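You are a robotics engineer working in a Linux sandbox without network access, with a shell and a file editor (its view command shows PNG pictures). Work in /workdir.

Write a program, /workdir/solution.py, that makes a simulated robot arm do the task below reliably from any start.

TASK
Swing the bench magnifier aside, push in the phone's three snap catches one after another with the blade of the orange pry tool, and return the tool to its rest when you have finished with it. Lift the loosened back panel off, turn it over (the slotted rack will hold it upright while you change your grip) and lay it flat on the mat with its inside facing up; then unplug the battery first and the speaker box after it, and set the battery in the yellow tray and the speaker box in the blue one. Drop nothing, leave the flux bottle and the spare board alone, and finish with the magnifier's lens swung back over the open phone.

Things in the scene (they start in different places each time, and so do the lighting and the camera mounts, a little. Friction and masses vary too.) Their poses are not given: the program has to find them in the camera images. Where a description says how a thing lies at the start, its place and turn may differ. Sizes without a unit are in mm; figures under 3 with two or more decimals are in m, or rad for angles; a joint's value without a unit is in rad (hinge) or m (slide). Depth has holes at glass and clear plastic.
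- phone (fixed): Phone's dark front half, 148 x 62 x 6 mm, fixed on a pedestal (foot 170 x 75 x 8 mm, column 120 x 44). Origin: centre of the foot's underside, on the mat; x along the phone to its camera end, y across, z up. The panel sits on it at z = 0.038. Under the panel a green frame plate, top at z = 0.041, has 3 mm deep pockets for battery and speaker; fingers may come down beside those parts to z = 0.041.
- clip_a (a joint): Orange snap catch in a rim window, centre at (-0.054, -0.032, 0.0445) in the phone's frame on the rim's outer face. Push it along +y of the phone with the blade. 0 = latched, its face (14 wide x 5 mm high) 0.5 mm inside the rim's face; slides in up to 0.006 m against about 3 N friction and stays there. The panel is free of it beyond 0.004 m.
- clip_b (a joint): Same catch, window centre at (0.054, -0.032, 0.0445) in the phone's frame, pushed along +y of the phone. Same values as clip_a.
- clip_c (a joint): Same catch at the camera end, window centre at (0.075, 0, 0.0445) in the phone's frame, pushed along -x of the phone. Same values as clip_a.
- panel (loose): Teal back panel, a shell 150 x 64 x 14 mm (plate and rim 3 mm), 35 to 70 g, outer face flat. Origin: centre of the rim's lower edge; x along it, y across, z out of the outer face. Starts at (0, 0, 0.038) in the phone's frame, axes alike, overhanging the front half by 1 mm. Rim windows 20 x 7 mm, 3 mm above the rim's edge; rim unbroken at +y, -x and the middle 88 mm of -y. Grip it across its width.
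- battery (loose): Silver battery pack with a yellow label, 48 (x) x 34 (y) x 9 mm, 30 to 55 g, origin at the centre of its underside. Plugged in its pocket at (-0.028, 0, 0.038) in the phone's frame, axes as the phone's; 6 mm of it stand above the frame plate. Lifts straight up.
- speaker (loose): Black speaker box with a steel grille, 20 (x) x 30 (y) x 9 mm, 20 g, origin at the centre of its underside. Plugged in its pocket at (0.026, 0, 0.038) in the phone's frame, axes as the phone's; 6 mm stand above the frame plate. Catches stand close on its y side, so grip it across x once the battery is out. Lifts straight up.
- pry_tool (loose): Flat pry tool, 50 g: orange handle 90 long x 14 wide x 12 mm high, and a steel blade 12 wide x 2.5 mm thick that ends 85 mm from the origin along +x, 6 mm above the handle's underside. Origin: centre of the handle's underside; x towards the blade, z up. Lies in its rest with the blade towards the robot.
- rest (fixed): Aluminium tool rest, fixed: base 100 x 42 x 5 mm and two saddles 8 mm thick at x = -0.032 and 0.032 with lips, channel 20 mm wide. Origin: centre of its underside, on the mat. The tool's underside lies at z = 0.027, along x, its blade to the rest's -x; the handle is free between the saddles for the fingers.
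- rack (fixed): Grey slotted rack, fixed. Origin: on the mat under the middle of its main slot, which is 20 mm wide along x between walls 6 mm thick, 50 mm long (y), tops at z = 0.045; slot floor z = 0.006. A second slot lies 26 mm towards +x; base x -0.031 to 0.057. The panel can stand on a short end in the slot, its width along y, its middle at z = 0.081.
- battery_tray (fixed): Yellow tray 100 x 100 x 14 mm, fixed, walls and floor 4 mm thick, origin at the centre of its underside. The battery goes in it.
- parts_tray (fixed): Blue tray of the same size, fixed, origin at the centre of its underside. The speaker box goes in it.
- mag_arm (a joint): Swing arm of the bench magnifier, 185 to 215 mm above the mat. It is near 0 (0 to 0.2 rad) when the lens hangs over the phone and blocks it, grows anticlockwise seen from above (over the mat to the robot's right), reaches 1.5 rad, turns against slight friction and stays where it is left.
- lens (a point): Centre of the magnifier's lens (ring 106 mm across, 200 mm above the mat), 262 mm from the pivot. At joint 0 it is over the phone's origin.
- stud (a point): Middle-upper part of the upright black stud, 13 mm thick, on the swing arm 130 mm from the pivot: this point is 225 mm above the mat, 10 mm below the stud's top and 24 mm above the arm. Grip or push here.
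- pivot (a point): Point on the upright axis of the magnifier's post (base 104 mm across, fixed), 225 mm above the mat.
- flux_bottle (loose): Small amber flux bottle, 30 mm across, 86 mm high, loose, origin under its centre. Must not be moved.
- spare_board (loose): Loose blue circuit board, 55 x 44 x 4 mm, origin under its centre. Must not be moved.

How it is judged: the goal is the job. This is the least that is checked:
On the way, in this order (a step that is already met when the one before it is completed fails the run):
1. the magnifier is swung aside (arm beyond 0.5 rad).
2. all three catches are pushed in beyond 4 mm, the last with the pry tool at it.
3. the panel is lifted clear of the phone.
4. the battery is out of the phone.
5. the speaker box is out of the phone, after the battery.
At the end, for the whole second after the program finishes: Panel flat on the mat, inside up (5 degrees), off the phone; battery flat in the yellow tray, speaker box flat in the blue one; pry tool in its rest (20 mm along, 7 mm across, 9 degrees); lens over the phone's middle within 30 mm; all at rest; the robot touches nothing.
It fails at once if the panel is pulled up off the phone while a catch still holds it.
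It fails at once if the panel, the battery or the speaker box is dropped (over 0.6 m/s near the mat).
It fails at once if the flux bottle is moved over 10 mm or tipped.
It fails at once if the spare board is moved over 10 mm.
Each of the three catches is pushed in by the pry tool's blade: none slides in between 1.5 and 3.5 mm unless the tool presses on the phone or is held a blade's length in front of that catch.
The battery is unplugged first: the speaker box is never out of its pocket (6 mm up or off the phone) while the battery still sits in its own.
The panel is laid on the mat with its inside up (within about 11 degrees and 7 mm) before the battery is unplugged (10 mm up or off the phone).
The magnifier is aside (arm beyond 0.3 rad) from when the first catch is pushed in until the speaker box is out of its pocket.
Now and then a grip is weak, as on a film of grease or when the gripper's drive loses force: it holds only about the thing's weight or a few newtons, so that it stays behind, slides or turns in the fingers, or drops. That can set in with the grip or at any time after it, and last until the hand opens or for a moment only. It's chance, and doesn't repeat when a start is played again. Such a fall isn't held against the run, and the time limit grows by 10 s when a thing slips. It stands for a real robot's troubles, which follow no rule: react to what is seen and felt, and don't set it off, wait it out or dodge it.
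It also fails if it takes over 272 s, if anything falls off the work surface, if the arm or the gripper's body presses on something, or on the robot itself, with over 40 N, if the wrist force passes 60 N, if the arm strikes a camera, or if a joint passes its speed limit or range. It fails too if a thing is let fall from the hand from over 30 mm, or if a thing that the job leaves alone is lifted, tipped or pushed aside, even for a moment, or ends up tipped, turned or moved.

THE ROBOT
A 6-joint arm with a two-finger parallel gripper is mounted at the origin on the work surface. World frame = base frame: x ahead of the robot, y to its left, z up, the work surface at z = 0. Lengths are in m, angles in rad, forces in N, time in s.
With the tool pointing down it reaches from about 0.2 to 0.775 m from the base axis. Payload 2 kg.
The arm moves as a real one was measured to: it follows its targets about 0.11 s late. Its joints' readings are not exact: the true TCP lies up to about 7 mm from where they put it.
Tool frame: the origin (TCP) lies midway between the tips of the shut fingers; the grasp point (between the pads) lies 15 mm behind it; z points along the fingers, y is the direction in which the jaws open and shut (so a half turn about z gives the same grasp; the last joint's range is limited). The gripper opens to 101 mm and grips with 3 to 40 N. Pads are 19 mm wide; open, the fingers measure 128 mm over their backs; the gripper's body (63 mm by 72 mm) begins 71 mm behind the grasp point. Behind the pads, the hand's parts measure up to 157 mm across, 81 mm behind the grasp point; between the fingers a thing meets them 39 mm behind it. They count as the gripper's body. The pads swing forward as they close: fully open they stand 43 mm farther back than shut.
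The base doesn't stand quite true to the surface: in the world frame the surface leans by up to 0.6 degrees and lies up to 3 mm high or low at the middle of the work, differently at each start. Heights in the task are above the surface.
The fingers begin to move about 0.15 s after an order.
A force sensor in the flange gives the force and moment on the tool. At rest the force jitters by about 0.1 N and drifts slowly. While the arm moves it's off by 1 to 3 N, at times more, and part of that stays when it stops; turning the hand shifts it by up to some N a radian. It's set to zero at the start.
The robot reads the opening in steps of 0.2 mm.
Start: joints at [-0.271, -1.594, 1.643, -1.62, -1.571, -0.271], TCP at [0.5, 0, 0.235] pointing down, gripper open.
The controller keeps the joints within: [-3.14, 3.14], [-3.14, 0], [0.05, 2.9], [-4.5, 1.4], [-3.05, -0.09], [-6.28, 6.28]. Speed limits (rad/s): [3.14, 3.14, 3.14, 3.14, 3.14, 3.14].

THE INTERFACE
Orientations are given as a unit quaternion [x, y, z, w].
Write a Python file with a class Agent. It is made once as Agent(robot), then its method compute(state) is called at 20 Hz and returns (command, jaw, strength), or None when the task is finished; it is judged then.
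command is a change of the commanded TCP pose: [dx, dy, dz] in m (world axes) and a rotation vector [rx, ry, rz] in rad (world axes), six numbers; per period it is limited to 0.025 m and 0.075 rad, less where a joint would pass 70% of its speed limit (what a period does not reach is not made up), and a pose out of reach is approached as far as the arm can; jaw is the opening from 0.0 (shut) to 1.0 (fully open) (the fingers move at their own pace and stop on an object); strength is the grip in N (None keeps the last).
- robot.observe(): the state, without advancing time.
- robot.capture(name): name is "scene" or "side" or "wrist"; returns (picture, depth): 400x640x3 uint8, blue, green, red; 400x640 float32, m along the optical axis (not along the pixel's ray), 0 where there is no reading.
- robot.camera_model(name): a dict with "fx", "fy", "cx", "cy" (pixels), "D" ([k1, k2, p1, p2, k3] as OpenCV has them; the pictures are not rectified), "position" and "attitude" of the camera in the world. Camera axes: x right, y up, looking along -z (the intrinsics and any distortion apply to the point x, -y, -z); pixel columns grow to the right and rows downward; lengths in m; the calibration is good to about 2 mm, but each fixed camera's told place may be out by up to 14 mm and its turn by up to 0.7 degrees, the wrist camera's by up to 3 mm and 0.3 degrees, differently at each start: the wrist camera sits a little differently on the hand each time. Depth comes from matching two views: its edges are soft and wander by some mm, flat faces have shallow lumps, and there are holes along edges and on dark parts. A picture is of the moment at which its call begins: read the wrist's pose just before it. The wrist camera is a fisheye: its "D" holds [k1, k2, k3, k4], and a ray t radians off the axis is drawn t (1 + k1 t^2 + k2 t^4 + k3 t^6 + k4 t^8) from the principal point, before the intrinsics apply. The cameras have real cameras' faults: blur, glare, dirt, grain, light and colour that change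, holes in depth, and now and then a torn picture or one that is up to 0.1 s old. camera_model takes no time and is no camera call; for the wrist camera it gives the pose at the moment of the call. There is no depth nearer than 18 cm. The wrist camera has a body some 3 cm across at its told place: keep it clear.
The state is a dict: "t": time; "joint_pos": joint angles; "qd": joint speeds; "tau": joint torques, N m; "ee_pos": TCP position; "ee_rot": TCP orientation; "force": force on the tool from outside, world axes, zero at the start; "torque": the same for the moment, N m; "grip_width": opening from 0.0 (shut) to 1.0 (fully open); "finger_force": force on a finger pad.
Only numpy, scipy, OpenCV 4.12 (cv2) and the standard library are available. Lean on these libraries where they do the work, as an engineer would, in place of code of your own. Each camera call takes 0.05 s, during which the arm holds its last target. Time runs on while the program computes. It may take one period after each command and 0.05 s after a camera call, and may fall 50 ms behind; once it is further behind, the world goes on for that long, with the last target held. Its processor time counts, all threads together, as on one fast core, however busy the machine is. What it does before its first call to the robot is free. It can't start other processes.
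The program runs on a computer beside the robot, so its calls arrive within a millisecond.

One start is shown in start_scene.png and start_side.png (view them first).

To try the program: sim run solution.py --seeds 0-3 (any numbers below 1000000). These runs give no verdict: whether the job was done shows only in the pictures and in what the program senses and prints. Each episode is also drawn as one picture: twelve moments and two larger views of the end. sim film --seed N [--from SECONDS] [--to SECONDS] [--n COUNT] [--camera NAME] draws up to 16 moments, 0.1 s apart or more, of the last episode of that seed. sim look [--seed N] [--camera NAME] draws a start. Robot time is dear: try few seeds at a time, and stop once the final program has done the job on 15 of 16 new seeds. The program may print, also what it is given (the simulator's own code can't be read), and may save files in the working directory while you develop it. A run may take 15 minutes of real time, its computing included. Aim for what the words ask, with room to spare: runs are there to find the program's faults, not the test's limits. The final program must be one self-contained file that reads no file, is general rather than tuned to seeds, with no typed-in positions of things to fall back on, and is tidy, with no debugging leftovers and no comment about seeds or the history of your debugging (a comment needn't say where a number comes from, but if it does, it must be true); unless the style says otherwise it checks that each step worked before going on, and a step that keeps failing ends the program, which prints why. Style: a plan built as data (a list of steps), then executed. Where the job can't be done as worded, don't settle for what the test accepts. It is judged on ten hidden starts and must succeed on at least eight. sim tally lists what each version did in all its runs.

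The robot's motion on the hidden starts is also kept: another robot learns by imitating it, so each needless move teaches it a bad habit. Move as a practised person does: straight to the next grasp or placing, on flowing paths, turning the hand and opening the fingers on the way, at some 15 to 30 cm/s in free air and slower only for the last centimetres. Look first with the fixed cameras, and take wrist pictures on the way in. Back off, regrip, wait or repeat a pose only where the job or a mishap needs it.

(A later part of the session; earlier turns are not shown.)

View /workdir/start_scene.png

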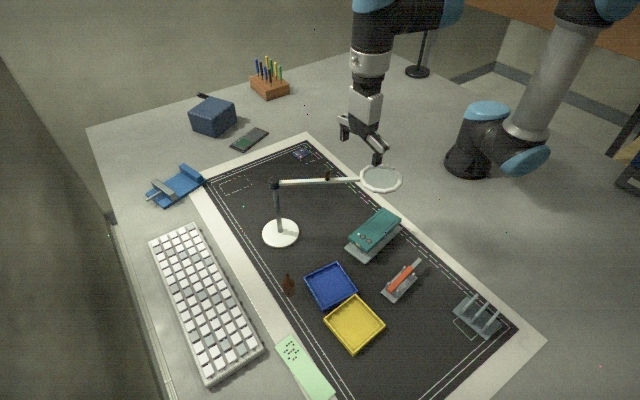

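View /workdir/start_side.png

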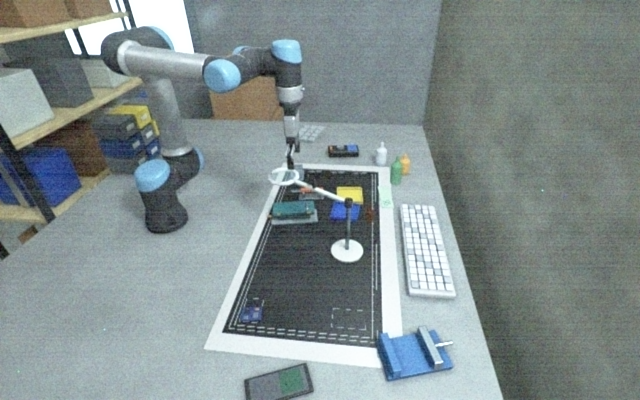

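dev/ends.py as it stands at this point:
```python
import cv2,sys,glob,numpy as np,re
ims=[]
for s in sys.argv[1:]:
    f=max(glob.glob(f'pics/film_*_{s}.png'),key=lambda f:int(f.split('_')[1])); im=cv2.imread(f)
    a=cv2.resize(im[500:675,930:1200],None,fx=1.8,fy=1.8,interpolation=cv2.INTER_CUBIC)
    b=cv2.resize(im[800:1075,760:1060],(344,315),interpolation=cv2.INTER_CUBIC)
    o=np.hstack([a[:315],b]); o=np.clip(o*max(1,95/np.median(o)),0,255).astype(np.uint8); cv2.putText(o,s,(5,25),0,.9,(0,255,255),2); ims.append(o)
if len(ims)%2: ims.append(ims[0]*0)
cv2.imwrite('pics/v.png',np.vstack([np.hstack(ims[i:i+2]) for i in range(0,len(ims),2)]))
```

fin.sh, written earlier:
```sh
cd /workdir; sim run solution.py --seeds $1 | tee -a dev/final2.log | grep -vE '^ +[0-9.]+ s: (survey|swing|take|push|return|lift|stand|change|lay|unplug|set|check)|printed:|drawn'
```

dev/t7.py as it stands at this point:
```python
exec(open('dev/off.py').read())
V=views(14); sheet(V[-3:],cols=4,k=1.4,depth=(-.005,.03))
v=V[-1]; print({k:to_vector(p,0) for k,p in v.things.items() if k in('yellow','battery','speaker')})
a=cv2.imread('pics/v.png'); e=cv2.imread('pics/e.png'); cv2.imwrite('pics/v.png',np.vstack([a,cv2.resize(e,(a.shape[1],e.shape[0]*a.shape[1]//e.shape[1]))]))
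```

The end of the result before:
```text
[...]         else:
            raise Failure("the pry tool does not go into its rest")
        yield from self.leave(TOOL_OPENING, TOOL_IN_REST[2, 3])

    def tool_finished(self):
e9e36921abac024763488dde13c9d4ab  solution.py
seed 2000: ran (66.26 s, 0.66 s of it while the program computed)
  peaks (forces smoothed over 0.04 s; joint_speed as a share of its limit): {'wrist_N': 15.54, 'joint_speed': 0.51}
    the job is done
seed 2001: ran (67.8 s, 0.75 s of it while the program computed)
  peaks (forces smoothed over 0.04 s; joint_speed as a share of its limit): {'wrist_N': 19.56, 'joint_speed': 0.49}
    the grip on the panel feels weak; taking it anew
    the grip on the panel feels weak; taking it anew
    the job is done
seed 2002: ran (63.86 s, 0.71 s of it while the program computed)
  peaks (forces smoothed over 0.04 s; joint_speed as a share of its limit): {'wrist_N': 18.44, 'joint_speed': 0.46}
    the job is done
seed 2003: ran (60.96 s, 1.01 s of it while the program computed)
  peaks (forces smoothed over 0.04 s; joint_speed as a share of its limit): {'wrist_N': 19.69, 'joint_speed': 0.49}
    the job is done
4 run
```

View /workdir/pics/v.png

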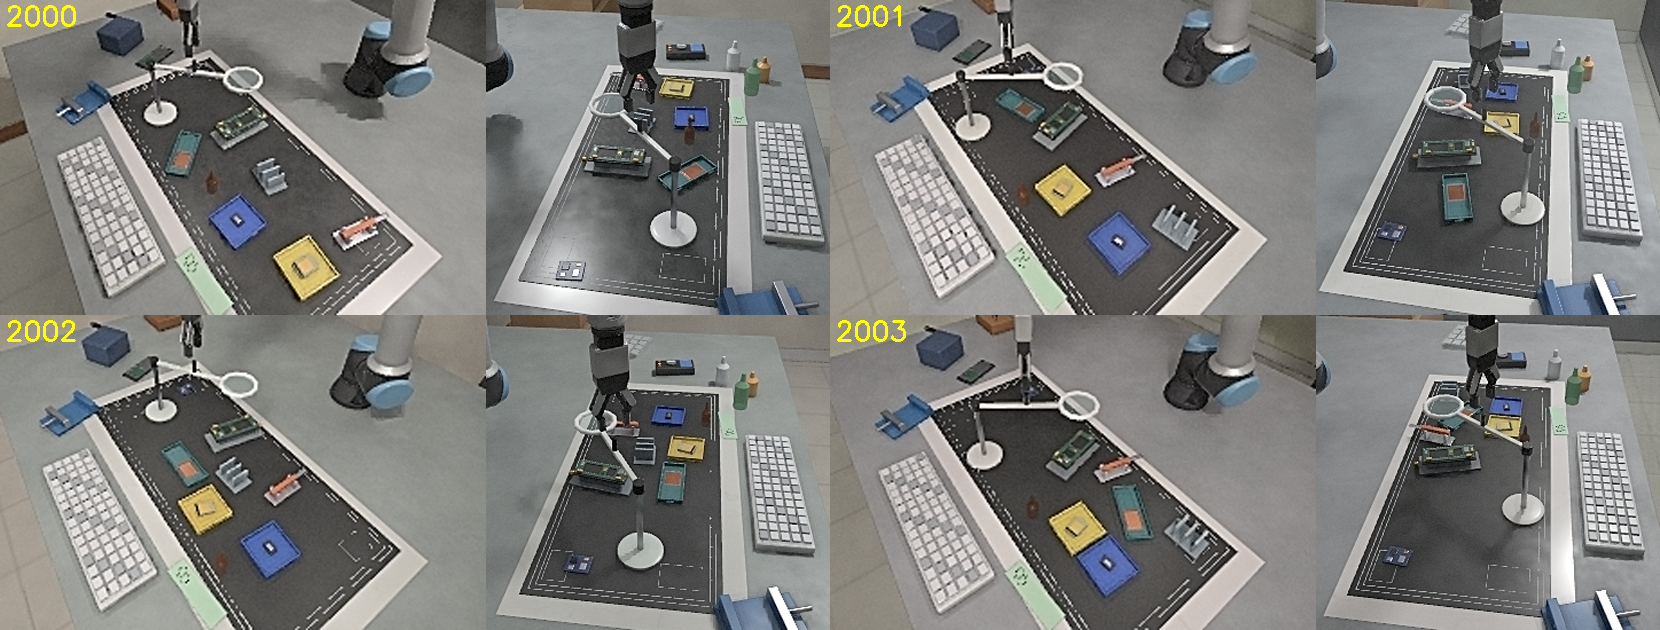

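```bash
cd /workdir; OMP_NUM_THREADS=1 python3 - <<'E'
exec(open('dev/off.py').read())
for s in (1000,1002):
  for load,g in itertools.groupby(logs(s),key=lambda l:l[4]):
    if load:
        g=list(g); print(s,load,'%.1f'%g[0][0]['t'],[round(l[0]['finger_force']) for l in g[:12]],'min',round(min(l[0]['finger_force'] for l in g)))
E
bash dev/fin.sh 2004-2007; python3 dev/ends.py 2004 2005 2006 2007
```

View /workdir/pics/v.png

```text
1000 tool 10.3 [35, 35, 35, 35, 35, 35, 35, 35, 35, 35, 35, 35] min 35
1000 panel 28.7 [39, 39, 12, 5] min 5
1000 panel 29.6 [39, 39, 39, 39, 39, 39, 39, 39, 39, 39, 39, 39] min 39
1000 panel 38.5 [36, 30, 17, 15] min 15
1000 panel 39.4 [36, 37, 37, 38, 38, 38, 38, 38, 38, 38, 38, 38] min 36
1000 battery 48.0 [26, 26, 27, 27, 27, 27, 27, 27, 27, 27, 27, 27] min 26
1000 speaker 54.9 [26, 26, 26, 26, 26, 26, 26, 26, 26, 26, 26, 26] min 2
1002 tool 10.1 [34, 34, 35, 35, 35, 35, 35, 35, 35, 35, 35, 35] min 34
1002 tool 24.9 [34, 34, 35, 35, 35, 35, 35, 35, 35, 35, 35, 35] min 34
1002 panel 35.5 [39, 39, 39, 38, 38, 38, 38, 38, 38, 38, 38, 38] min 38
1002 panel 44.3 [37, 37, 37, 38, 38, 38, 38, 38, 38, 38, 38, 38] min 37
1002 battery 52.8 [26, 27, 27, 27, 27, 27, 28, 28, 28, 28, 5, 3] min 0
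1002 battery 57.1 [26, 24, 13, 12] min 12
1002 battery 58.0 [26, 27, 27, 27, 27, 27, 27, 27, 27, 27, 27, 27] min 3
1002 speaker 64.9 [27, 27, 26, 26, 26, 26, 26, 26, 26, 26, 26, 26] min 26
seed 2004: ran (61.71 s, 0.56 s of it while the program computed)
  peaks (forces smoothed over 0.04 s; joint_speed as a share of its limit): {'wrist_N': 17.4, 'joint_speed': 0.47}
    the job is done
seed 2005: ran (61.69 s, 0.59 s of it while the program computed)
  peaks (forces smoothed over 0.04 s; joint_speed as a share of its limit): {'wrist_N': 18.76, 'joint_speed': 0.53}
    the job is done
seed 2006: ran (61.68 s, 0.53 s of it while the program computed)
  peaks (forces smoothed over 0.04 s; joint_speed as a share of its limit): {'wrist_N': 16.88, 'joint_speed': 0.52}
    the job is done
seed 2007: ran (62.87 s, 0.47 s of it while the program computed)
  peaks (forces smoothed over 0.04 s; joint_speed as a share of its limit): {'wrist_N': 17.5, 'joint_speed': 0.51}
    the job is done
4 run
```

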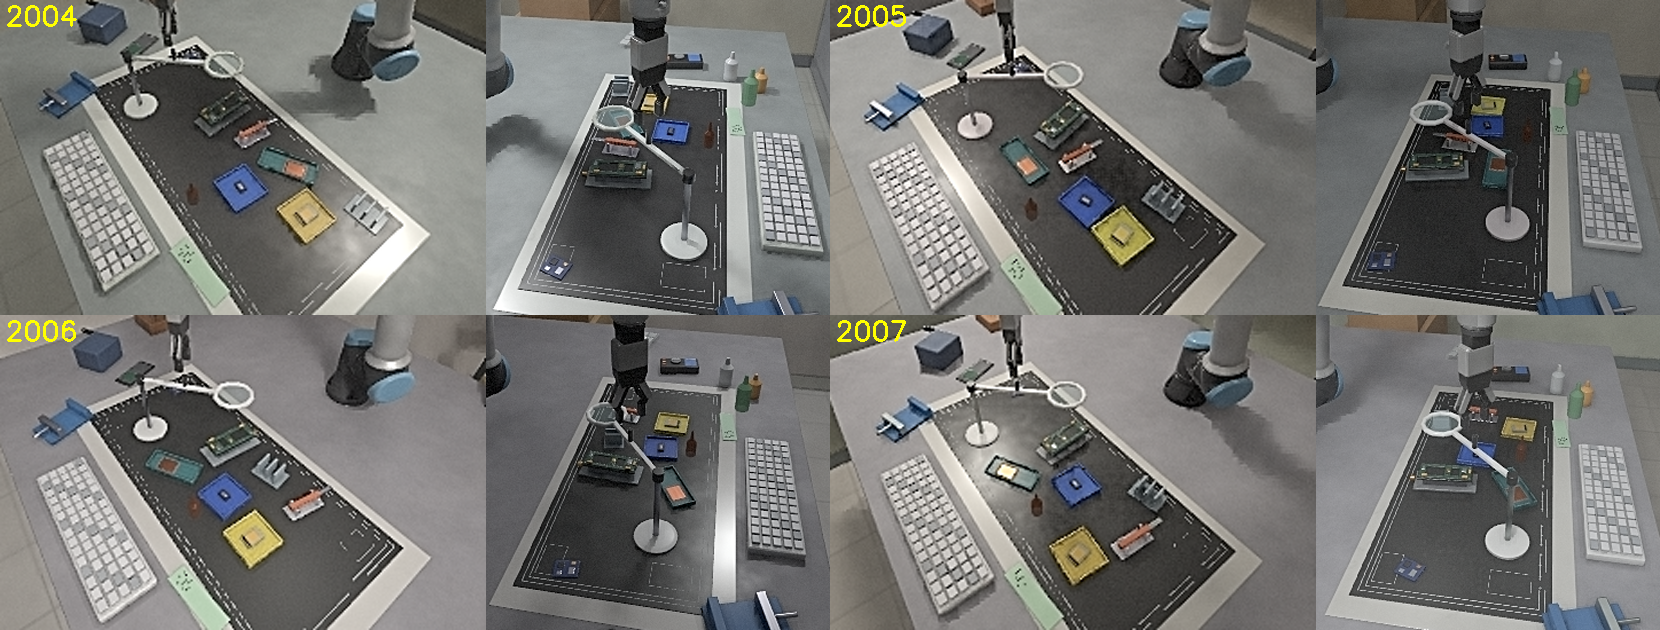

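```bash
cd /workdir; bash dev/fin.sh 2008-2011; python3 dev/ends.py 2008 2009 2010 2011
```

View /workdir/pics/v.png

```text
seed 2008: ran (64.73 s, 0.98 s of it while the program computed)
  peaks (forces smoothed over 0.04 s; joint_speed as a share of its limit): {'wrist_N': 19.98, 'joint_speed': 0.55}
    the job is done
seed 2009: ran (65.97 s, 1.07 s of it while the program computed)
  peaks (forces smoothed over 0.04 s; joint_speed as a share of its limit): {'wrist_N': 21.2, 'joint_speed': 0.51}
    the job is done
seed 2010: ran (66.05 s, 0.9 s of it while the program computed)
  peaks (forces smoothed over 0.04 s; joint_speed as a share of its limit): {'wrist_N': 22.98, 'joint_speed': 0.48}
    the job is done
seed 2011: ran (66.01 s, 1.26 s of it while the program computed)
  peaks (forces smoothed over 0.04 s; joint_speed as a share of its limit): {'wrist_N': 16.02, 'joint_speed': 0.48}
    the grip on the tool feels weak; taking it anew
    the job is done
4 run
```

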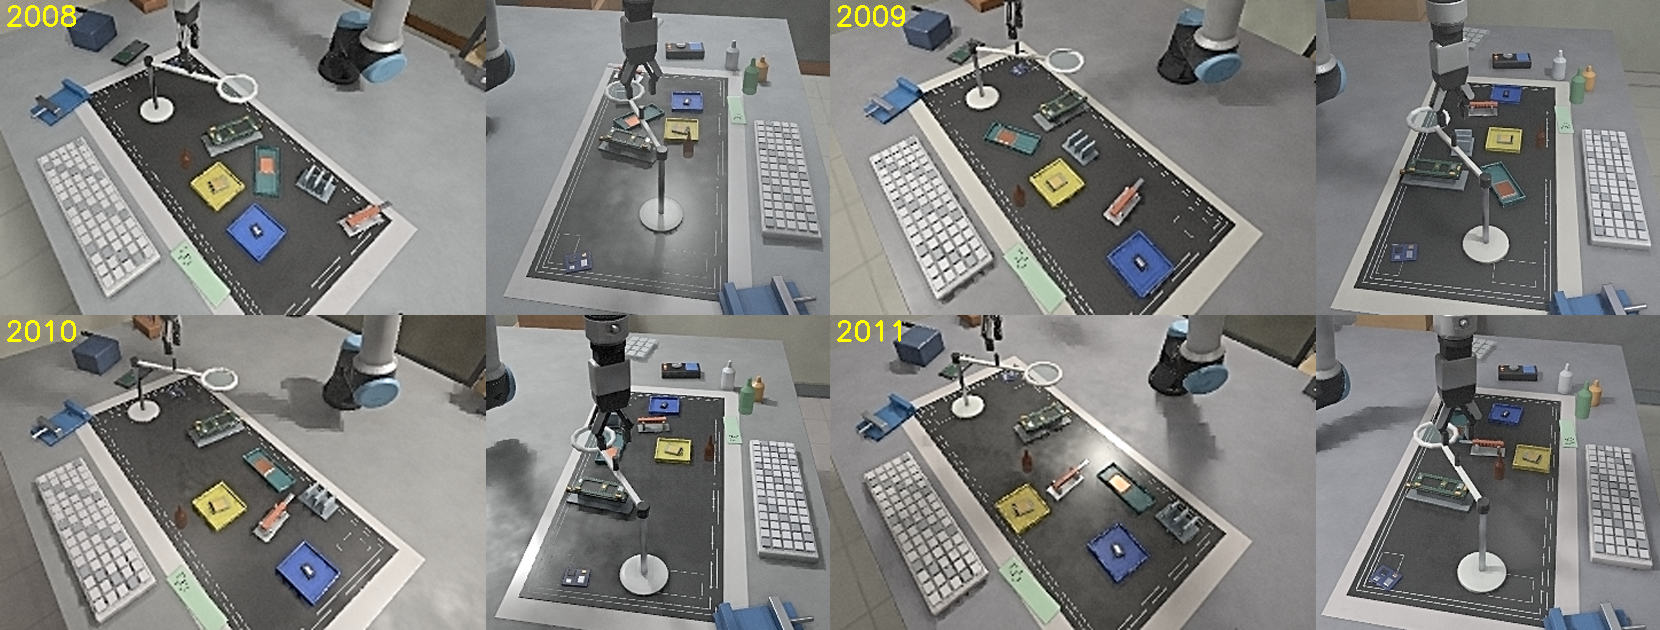

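```bash
cd /workdir; bash dev/fin.sh 2012-2015; python3 dev/ends.py 2012 2013 2014 2015; sim tally | tail -12; md5sum solution.py
```

View /workdir/pics/v.png

```text
seed 2012: ran (64.38 s, 1.33 s of it while the program computed)
  peaks (forces smoothed over 0.04 s; joint_speed as a share of its limit): {'wrist_N': 15.68, 'joint_speed': 0.55}
    the grip on the panel feels weak; taking it anew
    the job is done
seed 2013: ran (73.91 s, 1.01 s of it while the program computed)
  peaks (forces smoothed over 0.04 s; joint_speed as a share of its limit): {'wrist_N': 17.69, 'joint_speed': 0.52}
    17.3 s: could not push catch a: the pry tool was loose in the fingers and has been put back
    the job is done
seed 2014: ran (65.3 s, 0.85 s of it while the program computed)
  peaks (forces smoothed over 0.04 s; joint_speed as a share of its limit): {'wrist_N': 18.37, 'joint_speed': 0.53}
    the job is done
seed 2015: ran (66.93 s, 1.02 s of it while the program computed)
  peaks (forces smoothed over 0.04 s; joint_speed as a share of its limit): {'wrist_N': 17.83, 'joint_speed': 0.47}
    the grip on the tool feels weak; taking it anew
    the job is done
4 run
version 9, dev/run.py: 2 runs, on seeds 2,7; peak wrist force 39 N, highest fall 0 mm, largest shift of a thing to be left alone 0 mm
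version 10, dev/run.py: 4 runs, on seeds 3-6; peak wrist force 61 N, highest fall 0 mm, largest shift of a thing to be left alone 0 mm
version 11, dev/run.py: 4 runs, on seeds 4,8-10; peak wrist force 20 N, highest fall 0 mm, largest shift of a thing to be left alone 0 mm
version 12, dev/run.py: 4 runs, on seeds 4,9,11-12; peak wrist force 20 N, highest fall 3 mm, largest shift of a thing to be left alone 0 mm
version 13, dev/run.py: 4 runs, on seeds 9,12-14; peak wrist force 19 N, highest fall 0 mm, largest shift of a thing to be left alone 0 mm
version 14, dev/run.py: 2 runs, on seeds 13-14; peak wrist force 22 N, highest fall 34 mm, largest shift of a thing to be left alone 0 mm
version 15, dev/run.py: 2 runs, on seeds 7,27; peak wrist force 18 N, highest fall 0 mm, largest shift of a thing to be left alone 0 mm
version 16, solution.py: 4 runs, on seeds 1000-1003; peak wrist force 18 N, highest fall 0 mm, largest shift of a thing to be left alone 0 mm
version 17, dev/run.py: 2 runs, on seeds 1000,1002; peak wrist force 20 N, highest fall 0 mm, largest shift of a thing to be left alone 0 mm
version 18, dev/run.py: 1 runs, on seeds 1002; peak wrist force 9 N, highest fall 2 mm, largest shift of a thing to be left alone 0 mm
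version 19, dev/run.py: 2 runs, on seeds 1000,1002; peak wrist force 19 N, highest fall 4 mm, largest shift of a thing to be left alone 0 mm
version 20, solution.py as it stands: 16 runs, on seeds 2000-2015; peak wrist force 23 N, highest fall 0 mm, largest shift of a thing to be left alone 0 mm
e9e36921abac024763488dde13c9d4ab  solution.py
```

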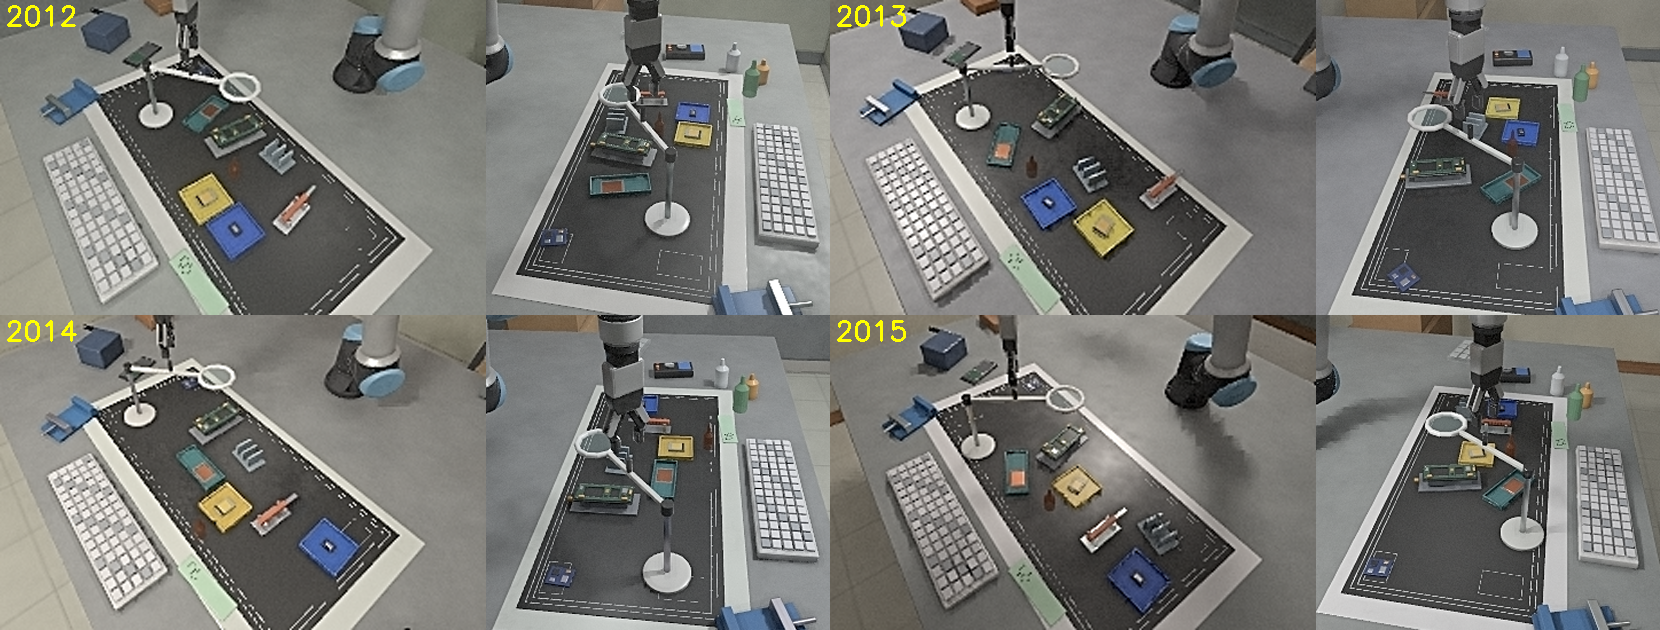

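```bash
cd /workdir; grep -niE 'seed|debug|todo|open\(|pickle' solution.py; grep -E '^(import|from)' solution.py; sed -n '/^PLAN/,/^ATTEMPTS/p' solution.py; grep -oE 'ran \([0-9.]+' dev/final2.log | sort | sed -n '1p;$p'; grep -cE 'weak|loose' dev/final2.log
```

```text
import collections
import contextlib
import dataclasses
import itertools
import typing
import cv2
import numpy as np
from numpy.linalg import inv, norm
from scipy import ndimage
from scipy.optimize import least_squares
from scipy.spatial.transform import Rotation
PLANAR, UNROLLED, FREE = (0, 1, 5), (0, 1, 2, 4, 5), (0, 1, 2, 3, 4, 5)
BETWEEN_PADS, UPRIGHT = (0, 1, 2, 4), (1, 2, 3, 4)


def frame(x=0.0, y=0.0, z=0.0, yaw=0.0, pitch=0.0):
    """Pose made of a turn about y by pitch, a turn about z by yaw and a shift."""
    c, s, cp, sp = np.cos(yaw), np.sin(yaw), np.cos(pitch), np.sin(pitch)
    return np.array([[c * cp, -s, c * sp, x], [s * cp, c, s * sp, y], [-sp, 0, cp, z], [0, 0, 0, 1.0]])


def rigid(rotation, position):
    """Pose, or stack of poses, from a scipy Rotation and a position."""
    matrix = rotation.as_matrix()
    pose = np.zeros(matrix.shape[:-2] + (4, 4))
    pose[..., :3, :3], pose[..., :3, 3], pose[..., 3, 3] = matrix, position, 1
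    return pose


def nudge(pose, values, axes):
    """Pose moved in its own frame; axes 0 to 2 are shifts and 3 to 5 are turns."""
    twist = np.zeros(6)
    twist[list(axes)] = values
    return pose @ rigid(Rotation.from_rotvec(twist[3:]), twist[:3])


def apply(pose, points):
    return np.asarray(points) @ pose[:3, :3].T + pose[:3, 3]


def above(pose, height):
    return frame(z=height) @ pose


def heading(pose):
    return np.arctan2(pose[1, 0], pose[0, 0])


def levelled(pose, z=0.0):
    return frame(*pose[:2, 3], z, heading(pose))


def upright_frame(position, x_axis, z_axis):
    """Pose with the given x axis whose z axis is as near the given one as can be."""
    x_axis = x_axis / norm(x_axis)
    y_axis = np.cross(z_axis, x_axis)
    y_axis /= norm(y_axis)
    return np.vstack([np.c_[x_axis, y_axis, np.cross(x_axis, y_axis), position], (0, 0, 0, 1)])


def wrap(angle, near=0.0, period=2 * np.pi):
    """The equivalent of angle that is closest to near."""
    return near + (angle - near + period / 2) % period - period / 2


def within(pose, points, half_x, half_y):
    local = apply(inv(pose), points)
    return (np.abs(local[..., 0]) < half_x) & (np.abs(local[..., 1]) < half_y)


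def bounds_of(solid):
    """Lowest and highest corner of the box round some boxes, each given as (centre, size)."""
    return (solid[:, 0] - solid[:, 1] / 2).min(0), (solid[:, 0] + solid[:, 1] / 2).max(0)


def box_distance(points, boxes):
    """Signed distance of each point from the nearest of the boxes, each given as (centre, size)."""
    gap = np.abs(points[:, None] - boxes[None, :, 0]) - boxes[None, :, 1] / 2
    return (norm(np.maximum(gap, 0), axis=2) + np.minimum(gap.max(2), 0)).min(1)


def rectangle(xy):
    """Smallest rectangle round the points: centre, direction of the long side, length, width."""
    centre, (a, b), degrees = cv2.minAreaRect((xy * 1000).astype(np.float32))
    yaw = np.radians(degrees) + (np.pi / 2 if b > a else 0)
    return np.array(centre) / 1000, yaw, max(a, b) / 1000, min(a, b) / 1000


# -------------------------------------------------------------------------------------------- things

def boxes(*rows):
    """Boxes from rows of centre x, y, z and size x, y, z in mm."""
    return np.array(rows, float).reshape(-1, 2, 3) / 1000


TRAY = boxes((0, 0, 2, 100, 100, 4), (48, 0, 7, 4, 100, 14), (-48, 0, 7, 4, 100, 14),
             (0, 48, 7, 100, 4, 14), (0, -48, 7, 100, 4, 14))
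# Space that each thing takes up. The panel's origin is its centre, the rack's lies under its middle
# wall, and the magnifier's under the pivot with x along the arm; the others are as in the task.
BULK = {
    "phone": boxes((0, 0, 4, 170, 75, 8), (0, 0, 20.5, 148, 62, 41), (-84, 0, 18, 28, 14, 14),
                   (-54, -25, 44, 14, 14, 6), (54, -25, 44, 14, 14, 6), (68, 0, 44, 14, 14, 6)),
    "panel": boxes((0, 0, 0, 150, 64, 14)),
    "tool": boxes((0, 0, 6, 90, 14, 12), (65, 0, 6, 40, 12, 2.5)),
    "battery": boxes((0, 0, 4.5, 48, 34, 9)),
    "speaker": boxes((0, 0, 4.5, 20, 30, 9)),
    "rest": boxes((0, 0, 2.5, 100, 42, 5), (-32, 0, 18, 8, 30, 36), (32, 0, 18, 8, 30, 36)),
    "rack": boxes((0, 0, 3, 88, 64, 6), (0, 0, 22.5, 58, 50, 45)),
    "yellow": TRAY,
    "blue": TRAY,
    "bottle": boxes((0, 0, 43, 34, 34, 86)),
    "magnifier": boxes((0, 0, 7, 104, 104, 14), (0, 0, 112, 30, 30, 224), (105, 0, 200, 210, 18, 30),
                       (130, 0, 218, 13, 13, 34), (262, 0, 200, 106, 106, 20)),
}
RACK_WALLS = boxes(*[(x, 0, 25.5, 6, 50, 39) for x in (-26, 0, 26)])
PANEL_SHELL = boxes((0, 0, 5.5, 150, 64, 3), (0, 30.5, 0, 150, 3, 14), (0, -30.5, 0, 150, 3, 14),
                    (73.5, 0, 0, 3, 64, 14), (-73.5, 0, 0, 3, 64, 14))
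# Colour of each thing that is found by it, and the box whose outline shows in that colour.
COLOURED = {"panel": ("teal", BULK["panel"][0]), "tool": ("orange", boxes((0, 0, 11, 90, 14, 2))[0]),
            **{colour: (colour, boxes((0, 0, 7, 100, 100, 14))[0]) for colour in ("yellow", "blue")}}
PANEL_ON_PHONE = frame(z=0.045)
TOOL_IN_REST = frame(z=0.027)
BLADE_TIP = frame(0.085, 0, 0.006)
BLADE_HALF_WIDTH = 0.006
CATCH_DEPTH = 0.0065     # of a catch's face behind the rim's when it is pushed home
STUD_RADIUS, LENS_RADIUS = 0.13, 0.262
SLOTS, WALL_PITCH, STANDING_HEIGHT = (-0.013, 0.013), 0.026, 0.081
TRAY_FLOOR, FRAME_PLATE = 0.004, 0.041
# Centre of each catch's window in the phone's frame, with x the way it is pushed.
WINDOWS = {"a": frame(-0.054, -0.032, 0.0445, np.pi / 2), "b": frame(0.054, -0.032, 0.0445, np.pi / 2),
           "c": frame(0.075, 0, 0.0445, np.pi)}
POCKETS = {"battery": frame(-0.028, 0, 0.038), "speaker": frame(0.026, 0, 0.038)}


# ------------------------------------------------------------------------------------------- cameras

class Lens:
    """Intrinsics of one camera. Camera axes are OpenCV's here: x right, y down, z ahead."""

    def __init__(self, model):
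        self.K = np.array([[model["fx"], 0, model["cx"]], [0, model["fy"], model["cy"]], [0, 0, 1.0]])
        self.D = np.array(model["D"], float)
        self.fisheye = len(self.D) == 4
        pixels = np.dstack(np.meshgrid(np.arange(640.0), np.arange(400.0))).reshape(-1, 1, 2)
        flat = (cv2.fisheye if self.fisheye else cv2).undistortPoints(pixels, self.K, self.D).reshape(400, 640, 2)
        self.rays = np.dstack([flat, np.ones((400, 640))]).astype(np.float32)
        self.usable = norm(flat, axis=2) < 3.0

    def project(self, points):
        flat = points[..., :2] / np.maximum(points[..., 2:], 1e-3)
        if self.fisheye:
            return cv2.fisheye.distortPoints(flat.reshape(-1, 1, 2), self.K, self.D).reshape(flat.shape)
        r2 = (flat ** 2).sum(-1, keepdims=True)
        return flat * (1 + self.D[0] * r2 + self.D[1] * r2 ** 2) * np.diag(self.K)[:2] + self.K[:2, 2]

    def defringe(self, picture):
        """The fisheye draws red 0.4 % larger than green, and blue as much smaller."""
        if not self.fisheye:
            return picture
        zooms = (cv2.getRotationMatrix2D(tuple(self.K[:2, 2]), 0, scale) for scale in (1.004, 1.0, 0.996))
        return cv2.merge([cv2.warpAffine(plane, zoom, (640, 400), borderMode=cv2.BORDER_REPLICATE)
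                          for plane, zoom in zip(cv2.split(picture), zooms)])


def fit_level(points, spot):
    """Frame whose xy plane is the nearly level plane that most points lie in, tilted about spot (x, y)."""
    if len(points) < 200:
        raise Failure("the depth picture shows too little of the bench")
    design = np.c_[points[:, :2] - spot, np.ones(len(points))]
    plane = np.array([0, 0, np.median(points[:, 2])])
    for band in (0.012, 0.006, 0.004, 0.003, 0.002, 0.002):
        near = np.abs(points[:, 2] - design @ plane) < band
        plane = np.linalg.lstsq(design[near], points[near, 2], rcond=None)[0]
    tilt = Rotation.from_rotvec([plane[1], -plane[0], 0])
    return rigid(tilt, [*spot, plane[2]] - tilt.apply([*spot, 0]))


class View:
    """A picture with depth, in coordinates of its own in which the mat it shows lies at z = 0.

    level carries these coordinates to the bench frame. hand is the hand's pose when it was taken, and
    ground picks from measured points those that tell where the mat's plane lies.
    """

    def __init__(self, lens, picture, depth, camera, hand, ground=lambda points: points):
        self.lens, self.depth, self.hand = lens, depth, hand
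        self.picture = lens.defringe(picture)
        self.valid = (depth > 0) & lens.usable
        coarse = apply(camera, (lens.rays[::3, ::3] * depth[::3, ::3, None])[self.valid[::3, ::3]])
        near = norm(coarse[:, :2] - camera[:2, 3], axis=1) < (0.42 if lens.fisheye else 1.3)
        self.level = fit_level(ground(coarse[near & (np.abs(coarse[:, 2]) < 0.03)]), camera[:2, 3])
        self.place(inv(self.level) @ camera)
        bench = self.valid[::4, ::4] & (np.abs(self.cloud[::4, ::4, 2]) < 0.003)
        grey = self.picture[::4, ::4][bench].mean(0) + 1
        self.balance = (grey.mean() / grey).astype(np.float32)
        self.colours = {}

    def place(self, camera):
        self.camera = camera
        self.cloud = cv2.transform(self.lens.rays * self.depth[..., None], camera[:3])

    def pixels(self, points):
        return self.lens.project(apply(inv(self.camera), points))

    def sample(self, image, points):
        """Values of image where the points (an array m x n x 3) are seen."""
        return cv2.remap(image, self.pixels(points).astype(np.float32), None, cv2.INTER_LINEAR)

    def band(self, low, high, mask=True):
        """Measured points with heights between low and high."""
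        return self.cloud[self.valid & mask & (self.cloud[..., 2] > low) & (self.cloud[..., 2] < high)]

    def colour(self, name, sigma=0.8):
        """How far each pixel leans to a colour, in grey levels and as a share of its brightness."""
        if (name, sigma) not in self.colours:
            b, g, r = (gain * blur(plane, sigma) for gain, plane in zip(self.balance, cv2.split(self.picture)))
            excess = {"teal": lambda: np.minimum(g, b) - r - 0.3 * np.abs(g - b), "orange": lambda: r - g,
                      "yellow": lambda: np.minimum(r, g) - b, "blue": lambda: b - np.maximum(r, g)}[name]()
            self.colours[name, sigma] = excess, excess / (np.maximum(np.maximum(b, g), r) + 20)
        return self.colours[name, sigma]

    def tint(self, name, sigma=0.8):
        return self.colour(name, sigma)[1]

    def points_of(self, name):
        """Measured points that lie well inside patches of a colour."""
        core = cv2.erode((self.tint(name) > 0.12).astype(np.uint8), np.ones((7, 7), np.uint8))
        return self.cloud[self.valid & (core > 0)]


def blur(image, sigma):
    return cv2.GaussianBlur(image.astype(np.float32), (0, 0), sigma)


class Grid:
    """Top view raster of a rectangle; rows run along x and columns along y."""

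    def __init__(self, low, high, cell):
        self.low, self.cell = np.array(low, float), cell
        self.shape = tuple(np.round((np.array(high) - low) / cell).astype(int))
        self.xy = self.low + (np.dstack(np.indices(self.shape)) + 0.5) * cell

    def at(self, z):
        return np.dstack([self.xy, np.full(self.shape, z)])

    def index(self, points):
        ij = np.floor((points[..., :2] - self.low) / self.cell).astype(int)
        inside = ((ij >= 0) & (ij < self.shape)).all(-1)
        ij = np.clip(ij, 0, np.array(self.shape) - 1)
        return (ij[..., 0], ij[..., 1]), inside

    def count(self, points):
        (i, j), inside = self.index(points)
        flat = np.bincount(i[inside] * self.shape[1] + j[inside], minlength=np.prod(self.shape))
        return flat.reshape(self.shape).astype(np.float32)

    def lookup(self, image, points):
        ij, inside = self.index(points)
        return image[ij] * inside

    def peak(self, image):
        return self.xy[np.unravel_index(image.argmax(), image.shape)]

    def blobs(self, mask, close=3, trim=3):
        """Cell centres of the largest connected patches of mask, largest first."""
        mask = cv2.morphologyEx(mask.astype(np.uint8), cv2.MORPH_CLOSE, np.ones((close, close), np.uint8))
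        mask = cv2.morphologyEx(mask, cv2.MORPH_OPEN, np.ones((trim, trim), np.uint8))
        _, labels, stats, _ = cv2.connectedComponentsWithStats(mask)
        return [self.xy[labels == k + 1] for k in np.argsort(-stats[1:, cv2.CC_STAT_AREA])[:10]]


REACH = Grid((0.2, -0.6), (0.86, 0.6), 0.003)


# ------------------------------------------------------------------------------------ the first look

def align(view, reference):
    """Shift a fixed camera's view so that its raised things lie where the wrist camera sees them."""
    def relief(source):
        return cv2.merge([blur(REACH.count(source.band(*band)) > 0, 1)
                          for band in ((0.008, 0.02), (0.025, 0.06), (0.18, 0.24))])
    margin = 14
    match = cv2.matchTemplate(relief(reference), relief(view)[margin:-margin, margin:-margin], cv2.TM_CCORR)
    shift = (np.array(np.unravel_index(match.argmax(), match.shape)) - margin) * REACH.cell
    view.place(frame(*shift) @ view.camera)


def find_rectangle(mask, size, what, **shaping):
    """Pose of the largest patch of mask that has about the given length and width."""
    for blob in REACH.blobs(mask, **shaping):
        centre, yaw, length, width = rectangle(blob)
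        if abs(length - size[0]) < 0.02 and abs(width - size[1]) < 0.02:
            return frame(*centre, 0, wrap(yaw, 0, np.pi))
    raise Failure(f"cannot see the {what}")


def find_mat(views):
    """Pose and half sizes of the mat, which lies square to the base: its dark face ends at a white border."""
    greys = [view.sample(cv2.cvtColor(view.picture, cv2.COLOR_BGR2GRAY), REACH.at(0)) for view in views]
    shade = np.log(np.array([cv2.medianBlur(grey, 5) for grey in greys]) + 10.0)
    bounds = []
    for axis in (0, 1):
        rise = ndimage.gaussian_filter1d(shade, 1.5, axis=axis + 1, order=1).clip(-0.2, 0.2).mean((0, 2 - axis))
        middle = len(rise) // 2
        edges = rise[:middle].argmin(), middle + rise[middle:].argmax()
        if min(-rise[edges[0]], rise[edges[1]]) < 0.02:
            raise Failure("cannot see the mat")
        bounds.append(REACH.low[axis] + (np.array(edges) + 0.5) * REACH.cell)
    low, high = np.transpose(bounds)
    return frame(*(low + high) / 2), (high - low) / 2


def find_magnifier(views, mat):
    """The magnifier is a post on a round foot."""
    foot = sum(REACH.count(view.band(0.007, 0.02)) for view in views) > 0
    post = sum(REACH.count(view.band(0.07, 0.17)) for view in views)
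    disc = cv2.getStructuringElement(cv2.MORPH_ELLIPSE, (35, 35)).astype(np.float32)
    score = cv2.filter2D(foot.astype(np.float32), -1, disc / disc.sum()) * (blur(post, 3) > 0.3) * mat
    if score.max() < 0.5:
        raise Failure("cannot see the magnifier's foot")
    return fit_magnifier(views[0], frame(*REACH.peak(score)))


def fit_magnifier(view, rough):
    """Pose of the magnifier from the outline of its foot and the points on its arm."""
< truncated lines 326-1357 >
...pped in the fingers.

        The tool's tilt is hard to measure, so a slip counts only if a second picture shows it too.
        """
        def read(view):
            see(view)
            return view.hand, self.see_load(view)
        for wait in (still, False):
            hand, held = yield from self.look(read, wait)
            if norm(((held - self.held) @ BLADE_TIP)[::2, 3]) < TOOL_SLIP:
                return hand @ held, False
        self.held = held
        return hand @ held, True

    def blade_pose(self, catch, slant, depth):
        """Hand pose that puts the leading corner of the blade depth inside a catch's window."""
        spread = max(2 * BLADE_HALF_WIDTH * np.cos(slant) - CATCH_DEPTH * abs(np.tan(slant)), 0)
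        rise = (0, 0, 0.0015, -0.0015)[self.attempt % 4]
        corner = self.things["phone"] @ WINDOWS[catch] @ frame(depth, -np.sign(slant) * spread / 2, rise, slant)
        return corner @ frame(y=np.sign(slant) * BLADE_HALF_WIDTH) @ inv(self.held @ BLADE_TIP)

    def push_catch(self, catch):
        """Push a catch home with the blade, slanting the tool if something stands before the window."""
        arm = self.arm

        def room(slant):
            poses = [self.blade_pose(catch, slant, depth) for depth in (STANDOFF, CATCH_DEPTH)]
            return self.clearance(poses, arm.width, self.carried, ("phone", "panel", "mat", *POCKETS)).min()

        def measure(still):
            """How far the blade is in, and whether the tool has slipped."""
            tool, slipped = yield from self.look_past_tool(self.see_phone, still)
            tip = inv(self.things["phone"] @ WINDOWS[catch]) @ tool @ BLADE_TIP
            return tip[0, 3] + BLADE_HALF_WIDTH * abs(tip[1, 0]), slipped

        slant = self.choose(np.radians(range(-55, 56, 5)), room, abs, f"reach catch {catch}")
        yield from self.travel(self.blade_pose(catch, slant, STANDOFF))
        depth, slipped = yield from measure(still=True)
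        if not (slipped or arm.weak):
            yield from arm.move(self.blade_pose(catch, slant, -0.003), 0.04)
            back = self.blade_pose(catch, slant, STANDOFF)
            try:
                yield from arm.creep(self.blade_pose(catch, slant, CATCH_DEPTH + 0.002), 7.0)
                depth, slipped = yield from measure(still=False)
            except Failure:
                yield from arm.move(back, 0.06)
                raise
            yield from arm.move(back, 0.06)
        if depth > CATCH_DEPTH - 0.0013:
            self.pushed.add(catch)
        elif slipped or arm.weak:
            yield from self.return_tool()
            raise Slip("the pry tool was loose in the fingers and has been put back")
        else:
            raise Failure(f"the blade went only {depth * 1000:.1f} mm in")

    def return_tool(self):
        """Lay the tool in its rest; if it is felt to land on a lip, try a little to either side."""
        def hand_pose(aside=0.0):
            # If the tool has slid, it goes back a little off centre so that the fingers miss the saddles.
            offset = inv(self.held)[0, 3]
            shift = frame(np.clip(offset, -0.014, 0.014) - offset, aside)
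            return self.things["rest"] @ TOOL_IN_REST @ shift @ inv(self.held)
        yield from self.travel(above(hand_pose(), 0.035))
        yield from self.look_past_tool(self.glance_at_rack, still=True)
        for aside in (0, 0.003, -0.003):
            if (yield from self.set_down(hand_pose(aside))) < 0.003:
                break
            print("the pry tool has met a lip of the rest")
        else:
            raise Failure("the pry tool does not go into its rest")
        yield from self.leave(TOOL_OPENING, TOOL_IN_REST[2, 3])

    def tool_finished(self):
        return self.pushed == set(WINDOWS) and "tool" in self.placed

    # ---- the panel

    def standing(self, way):
        slot, yaw, pitch = way
        return self.things["rack"] @ frame(slot, 0, STANDING_HEIGHT, yaw, pitch)

    def ways_to_stand(self, held):
        """Each way (slot, yaw, pitch) to stand the panel in the rack, with the room it leaves for both grips."""
        ways = {}
        for way in itertools.product(SLOTS, (0, np.pi), (-np.pi / 2, np.pi / 2)):
            panel = self.standing(way)
            hand = panel @ inv(held)
            if hand[2, 2] > 0.3:
                poses = [hand, above(hand, 0.06)] + [panel @ grip for grip in panel_grips(panel, True)]
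                rooms = self.clearance(poses, PANEL_OPENING, ignore=("rack", "panel"))
                ways[way] = min(rooms[:2].min(), rooms[2:].max(initial=-1))
        return ways

    def room_to_grip_panel(self, grip):
        hand = self.things["panel"] @ grip
        under = () if "panel" in self.strayed else ("phone", "rack", *POCKETS)
        return self.clearance([hand, hand @ frame(z=0.04)], PANEL_OPENING, ignore=("panel", "mat", *under)).min()

    def lift_panel(self):
        """Take the panel from its outer side, with a grip that leaves room at the rack too."""
        panel = self.things["panel"]
        grip = self.choose(
            panel_grips(panel, False),
            lambda grip: min(self.room_to_grip_panel(grip), max(self.ways_to_stand(inv(grip)).values(), default=-1)),
            lambda grip: self.effort(panel @ grip) + 3 * grip[2, 2], "grip the panel")
        yield from self.travel(panel @ grip @ frame(z=0.04), PANEL_OPENING)
        yield from self.look((lambda view: self.see(view, "panel")) if "panel" in self.strayed else self.see_phone)
        yield from self.reach("panel", self.things["panel"] @ grip)
        yield from self.pick_up("panel", PANEL_WIDTH, 35.0, 0.035)

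    def stand_panel(self):
        """Lower the panel into a slot, slowly where its end passes the tops of the walls."""
        arm = self.arm
        ways = self.ways_to_stand(self.held)
        way = self.choose(list(ways), ways.get, lambda way: self.effort(self.standing(way) @ inv(self.held)),
                          "stand the panel in the rack")
        yield from self.travel(above(self.standing(way) @ inv(self.held), 0.06))

        def read(view):
            self.held = self.see_load(view)
            self.see_rack(view, (0, 5) if self.attempt % 2 else (0,), 20)
        yield from self.look(read)
        slot, yaw, pitch = way
        hand = self.standing((slot + (0, 0.003, -0.003)[self.attempt % 3], yaw, pitch)) @ inv(self.held)
        yield from arm.move(above(hand, 0.055))
        yield from arm.move(above(hand, 0.043), 0.05)
        if (yield from arm.creep(above(hand, 0.034), 4.0, 0.015)):
            raise Failure("the panel met the top of a wall")
        if (yield from self.set_down(hand, 0.004)) > 0.006:
            yield from arm.move(above(hand, 0.045))
            raise Failure("the panel stuck in the slot")
        yield from self.let_go(PANEL_OPENING)
        yield from arm.move(arm.target @ frame(z=0.035), 0.15)

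    def regrip_panel(self):
        """Take the panel from its inner side; from the first grip the hand swings over the panel's top."""
        arm = self.arm
        panel = self.things["panel"]
        grip = self.choose(panel_grips(panel, True), self.room_to_grip_panel, lambda grip: self.effort(panel @ grip),
                           "grip the panel from inside")
        hover = panel @ grip @ frame(z=0.045)
        if "panel" in self.strayed:
            yield from self.travel(hover, PANEL_OPENING)
        else:
            shares = np.linspace(0, 1, 7)[1:]
            arch = arm.goal + np.outer(shares, to_vector(hover, arm.goal[3]) - arm.goal)
            arch[:, 2] += 0.035 * np.sin(np.pi * shares)
            yield from arm.follow(arm.path(arm.goal, arch, CRUISE))

        def read(view):
            if abs(panel[2, 0]) < 0.95:
                return self.see(view, "panel")
            pose = self.fit_loose(view, "panel", inv(view.level) @ panel, UPRIGHT, 0.05)
            return view.level @ pose
        self.things["panel"] = yield from self.look(read)
        yield from self.reach("panel", self.things["panel"] @ grip)
        yield from self.pick_up("panel", PANEL_WIDTH, 35.0, 0.06)

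    def lay_panel(self):
        spot = self.free_spot("panel", frame(z=0.007) @ HALF_TURN_X)
        yield from self.travel(above(spot @ inv(self.held), 0.035))

        def read(view):
            self.held = self.see_load(view)
            return view.level @ spot @ inv(self.held)
        if (yield from self.set_down((yield from self.look(read)))) > 0.004:
            self.bare &= ~within(spot, REACH.at(0), 0.04, 0.02)
            raise Failure("the panel met something above the mat")
        yield from self.leave(PANEL_OPENING, None)

    def panel_laid(self):
        return "panel" in self.placed

    def panel_turned(self):
        """Whether the panel can be taken from its inner side without standing it in the rack."""
        panel = self.things.get("panel")
        return panel is not None and panel[2, 2] < 0.25

    # ---- battery and speaker box

    def unplug(self, name, across):
        """Take a part out of its pocket with the jaws across the given axis, or pick it up where it fell."""
        part, size = self.things[name], BULK[name][0, 1]
        pocket = self.things["phone"] @ POCKETS[name]
        seated = norm((part - pocket)[:2, 3]) < 0.008 and abs((part - pocket)[2, 3]) < 0.0025 and part[2, 2] > 0.997
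        if seated:
            self.strayed.discard(name)
            part = self.things[name] = frame(*(part - pocket)[:2, 3]) @ pocket
        tips = FRAME_PLATE - POCKETS[name][2, 3] + 0.0007 if seated else 0.002
        options = [(size[axis], frame(0, 0, tips - setback(size[axis]), yaw + (1 - axis) * np.pi / 2))
                   for axis in ((across,) if seated else (0, 1)) for yaw in (0, np.pi)]
        ignore = (name, "mat", "phone", *POCKETS) if seated else (name, "mat")
        width, grip = self.choose(
            options, lambda option: self.clearance([part @ option[1]], option[0] + PART_GAP, ignore=ignore)[0],
            lambda option: self.effort(part @ option[1]), f"grip the {name}")
        yield from self.travel(part @ grip @ frame(z=0.045), width + PART_GAP)
        found = yield from self.look(
            lambda view: self.see(view, name, POCKETS[name][2, 3]) if seated else self.find(view, name))
        hand = min((found @ frame(yaw=yaw) @ grip for yaw in (0, np.pi)), key=self.effort)
        if seated and not self.height_known:
            yield from self.feel_plate(name, hand, setback(width + PART_GAP) - setback(width) + 0.0007)
        else:
            yield from self.reach(name, hand)
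        yield from self.pick_up(name, width, 30.0, 0.033)

    def feel_plate(self, name, hand, gap):
        """Come down beside a part until the open fingers touch the frame plate, which should be gap below
        their tips at the pose hand. That tells the camera's error in height, and so the true grip pose."""
        arm = self.arm
        touch = above(hand, -gap)
        yield from arm.move(above(touch, 0.018))
        yield from arm.move(above(touch, 0.0045), 0.05)
        if not (yield from arm.creep(above(touch, -0.005), 3.0, 0.006)):
            raise Failure("the fingers did not find the frame plate")
        error = (arm.pose - touch)[2, 3]
        if error > 0.0045:
            raise Failure(f"a finger came down on the {name}")
        self.mount[2] += error
        self.height_known = True
        self.things[name] = above(self.things[name], error)
        yield from arm.move(above(hand, error), 0.05)
        yield from arm.settle(0.002)

    def put_in_tray(self, name):
        tray, opening = TRAYS[name], self.arm.width + PART_GAP

        def hand_at(yaw):
            return self.things[tray] @ frame(0, 0, TRAY_FLOOR, yaw) @ inv(self.held)

        def read(view):
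            """Measure the tray, and tell whether the part still sits in the fingers as it was taken."""
            self.see(view, tray, 0.0)
            with contextlib.suppress(Failure):
                fit_part(view, name, inv(view.level) @ view.hand @ self.held)
                return True
            return False
        yaw = self.choose(np.arange(0, 2 * np.pi, np.pi / 12),
                          lambda yaw: self.clearance([hand_at(yaw)], opening, ignore=(tray, "mat"))[0],
                          lambda yaw: self.effort(hand_at(yaw)), f"reach the {tray} tray")
        yield from self.travel(above(hand_at(yaw), 0.04))
        firm = yield from self.look(read)
        yield from self.set_down(hand_at(yaw), 0.003 if firm else 0.025)
        yield from self.leave(opening, TRAY_FLOOR)


# ------------------------------------------------------------------------------------------ the plan

@dataclasses.dataclass
class Step:
    name: str
    action: typing.Callable              # generator function of the job
    thing: str = None                    # what it handles; this is looked for if the step fails without it in hand
    back: str = None                     # the step from which to go on in that case
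    skip: typing.Callable = None         # tells from the job whether there is nothing left for it to do


def pick_step(name, action, thing, skip, back=None):
    """A step that picks a thing up, and so is also skipped if the hand already holds it."""
    return Step(name, action, thing, back, lambda job: job.load == thing or skip(job))


def catch_step(catch):
    return Step(f"push catch {catch}", lambda job: job.push_catch(catch), "tool", "take the pry tool",
                lambda job: catch in job.pushed)


def part_steps(name, across):
    def placed(job):
        return name in job.placed
    return [pick_step(f"unplug the {name}", lambda job: job.unplug(name, across), name, placed),
            Step(f"set the {name} in the {TRAYS[name]} tray", lambda job: job.put_in_tray(name), name,
                 f"unplug the {name}", placed)]


PLAN = [
    Step("survey the bench", Job.survey),
    Step("swing the magnifier aside", lambda job: job.swing_magnifier(1.3)),
    pick_step("take the pry tool", Job.take_tool, "tool", Job.tool_finished),
    catch_step("a"),
    catch_step("b"),
    catch_step("c"),
    Step("return the pry tool", Job.return_tool, "tool", "take the pry tool", Job.tool_finished),
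    pick_step("lift the panel", Job.lift_panel, "panel", Job.panel_turned),
    Step("stand the panel in the rack", Job.stand_panel, "panel", "lift the panel", Job.panel_turned),
    pick_step("change the grip", Job.regrip_panel, "panel", Job.panel_laid, back="lift the panel"),
    Step("lay the panel inside up", Job.lay_panel, "panel", "lift the panel", Job.panel_laid),
    *part_steps("battery", across=1),
    *part_steps("speaker", across=0),
    Step("swing the magnifier back", lambda job: job.swing_magnifier(0.02)),
    Step("check the lens", Job.check_lens, None, "swing the magnifier back"),
]
ATTEMPTS = 5
ran (60.96
ran (73.91
6
```

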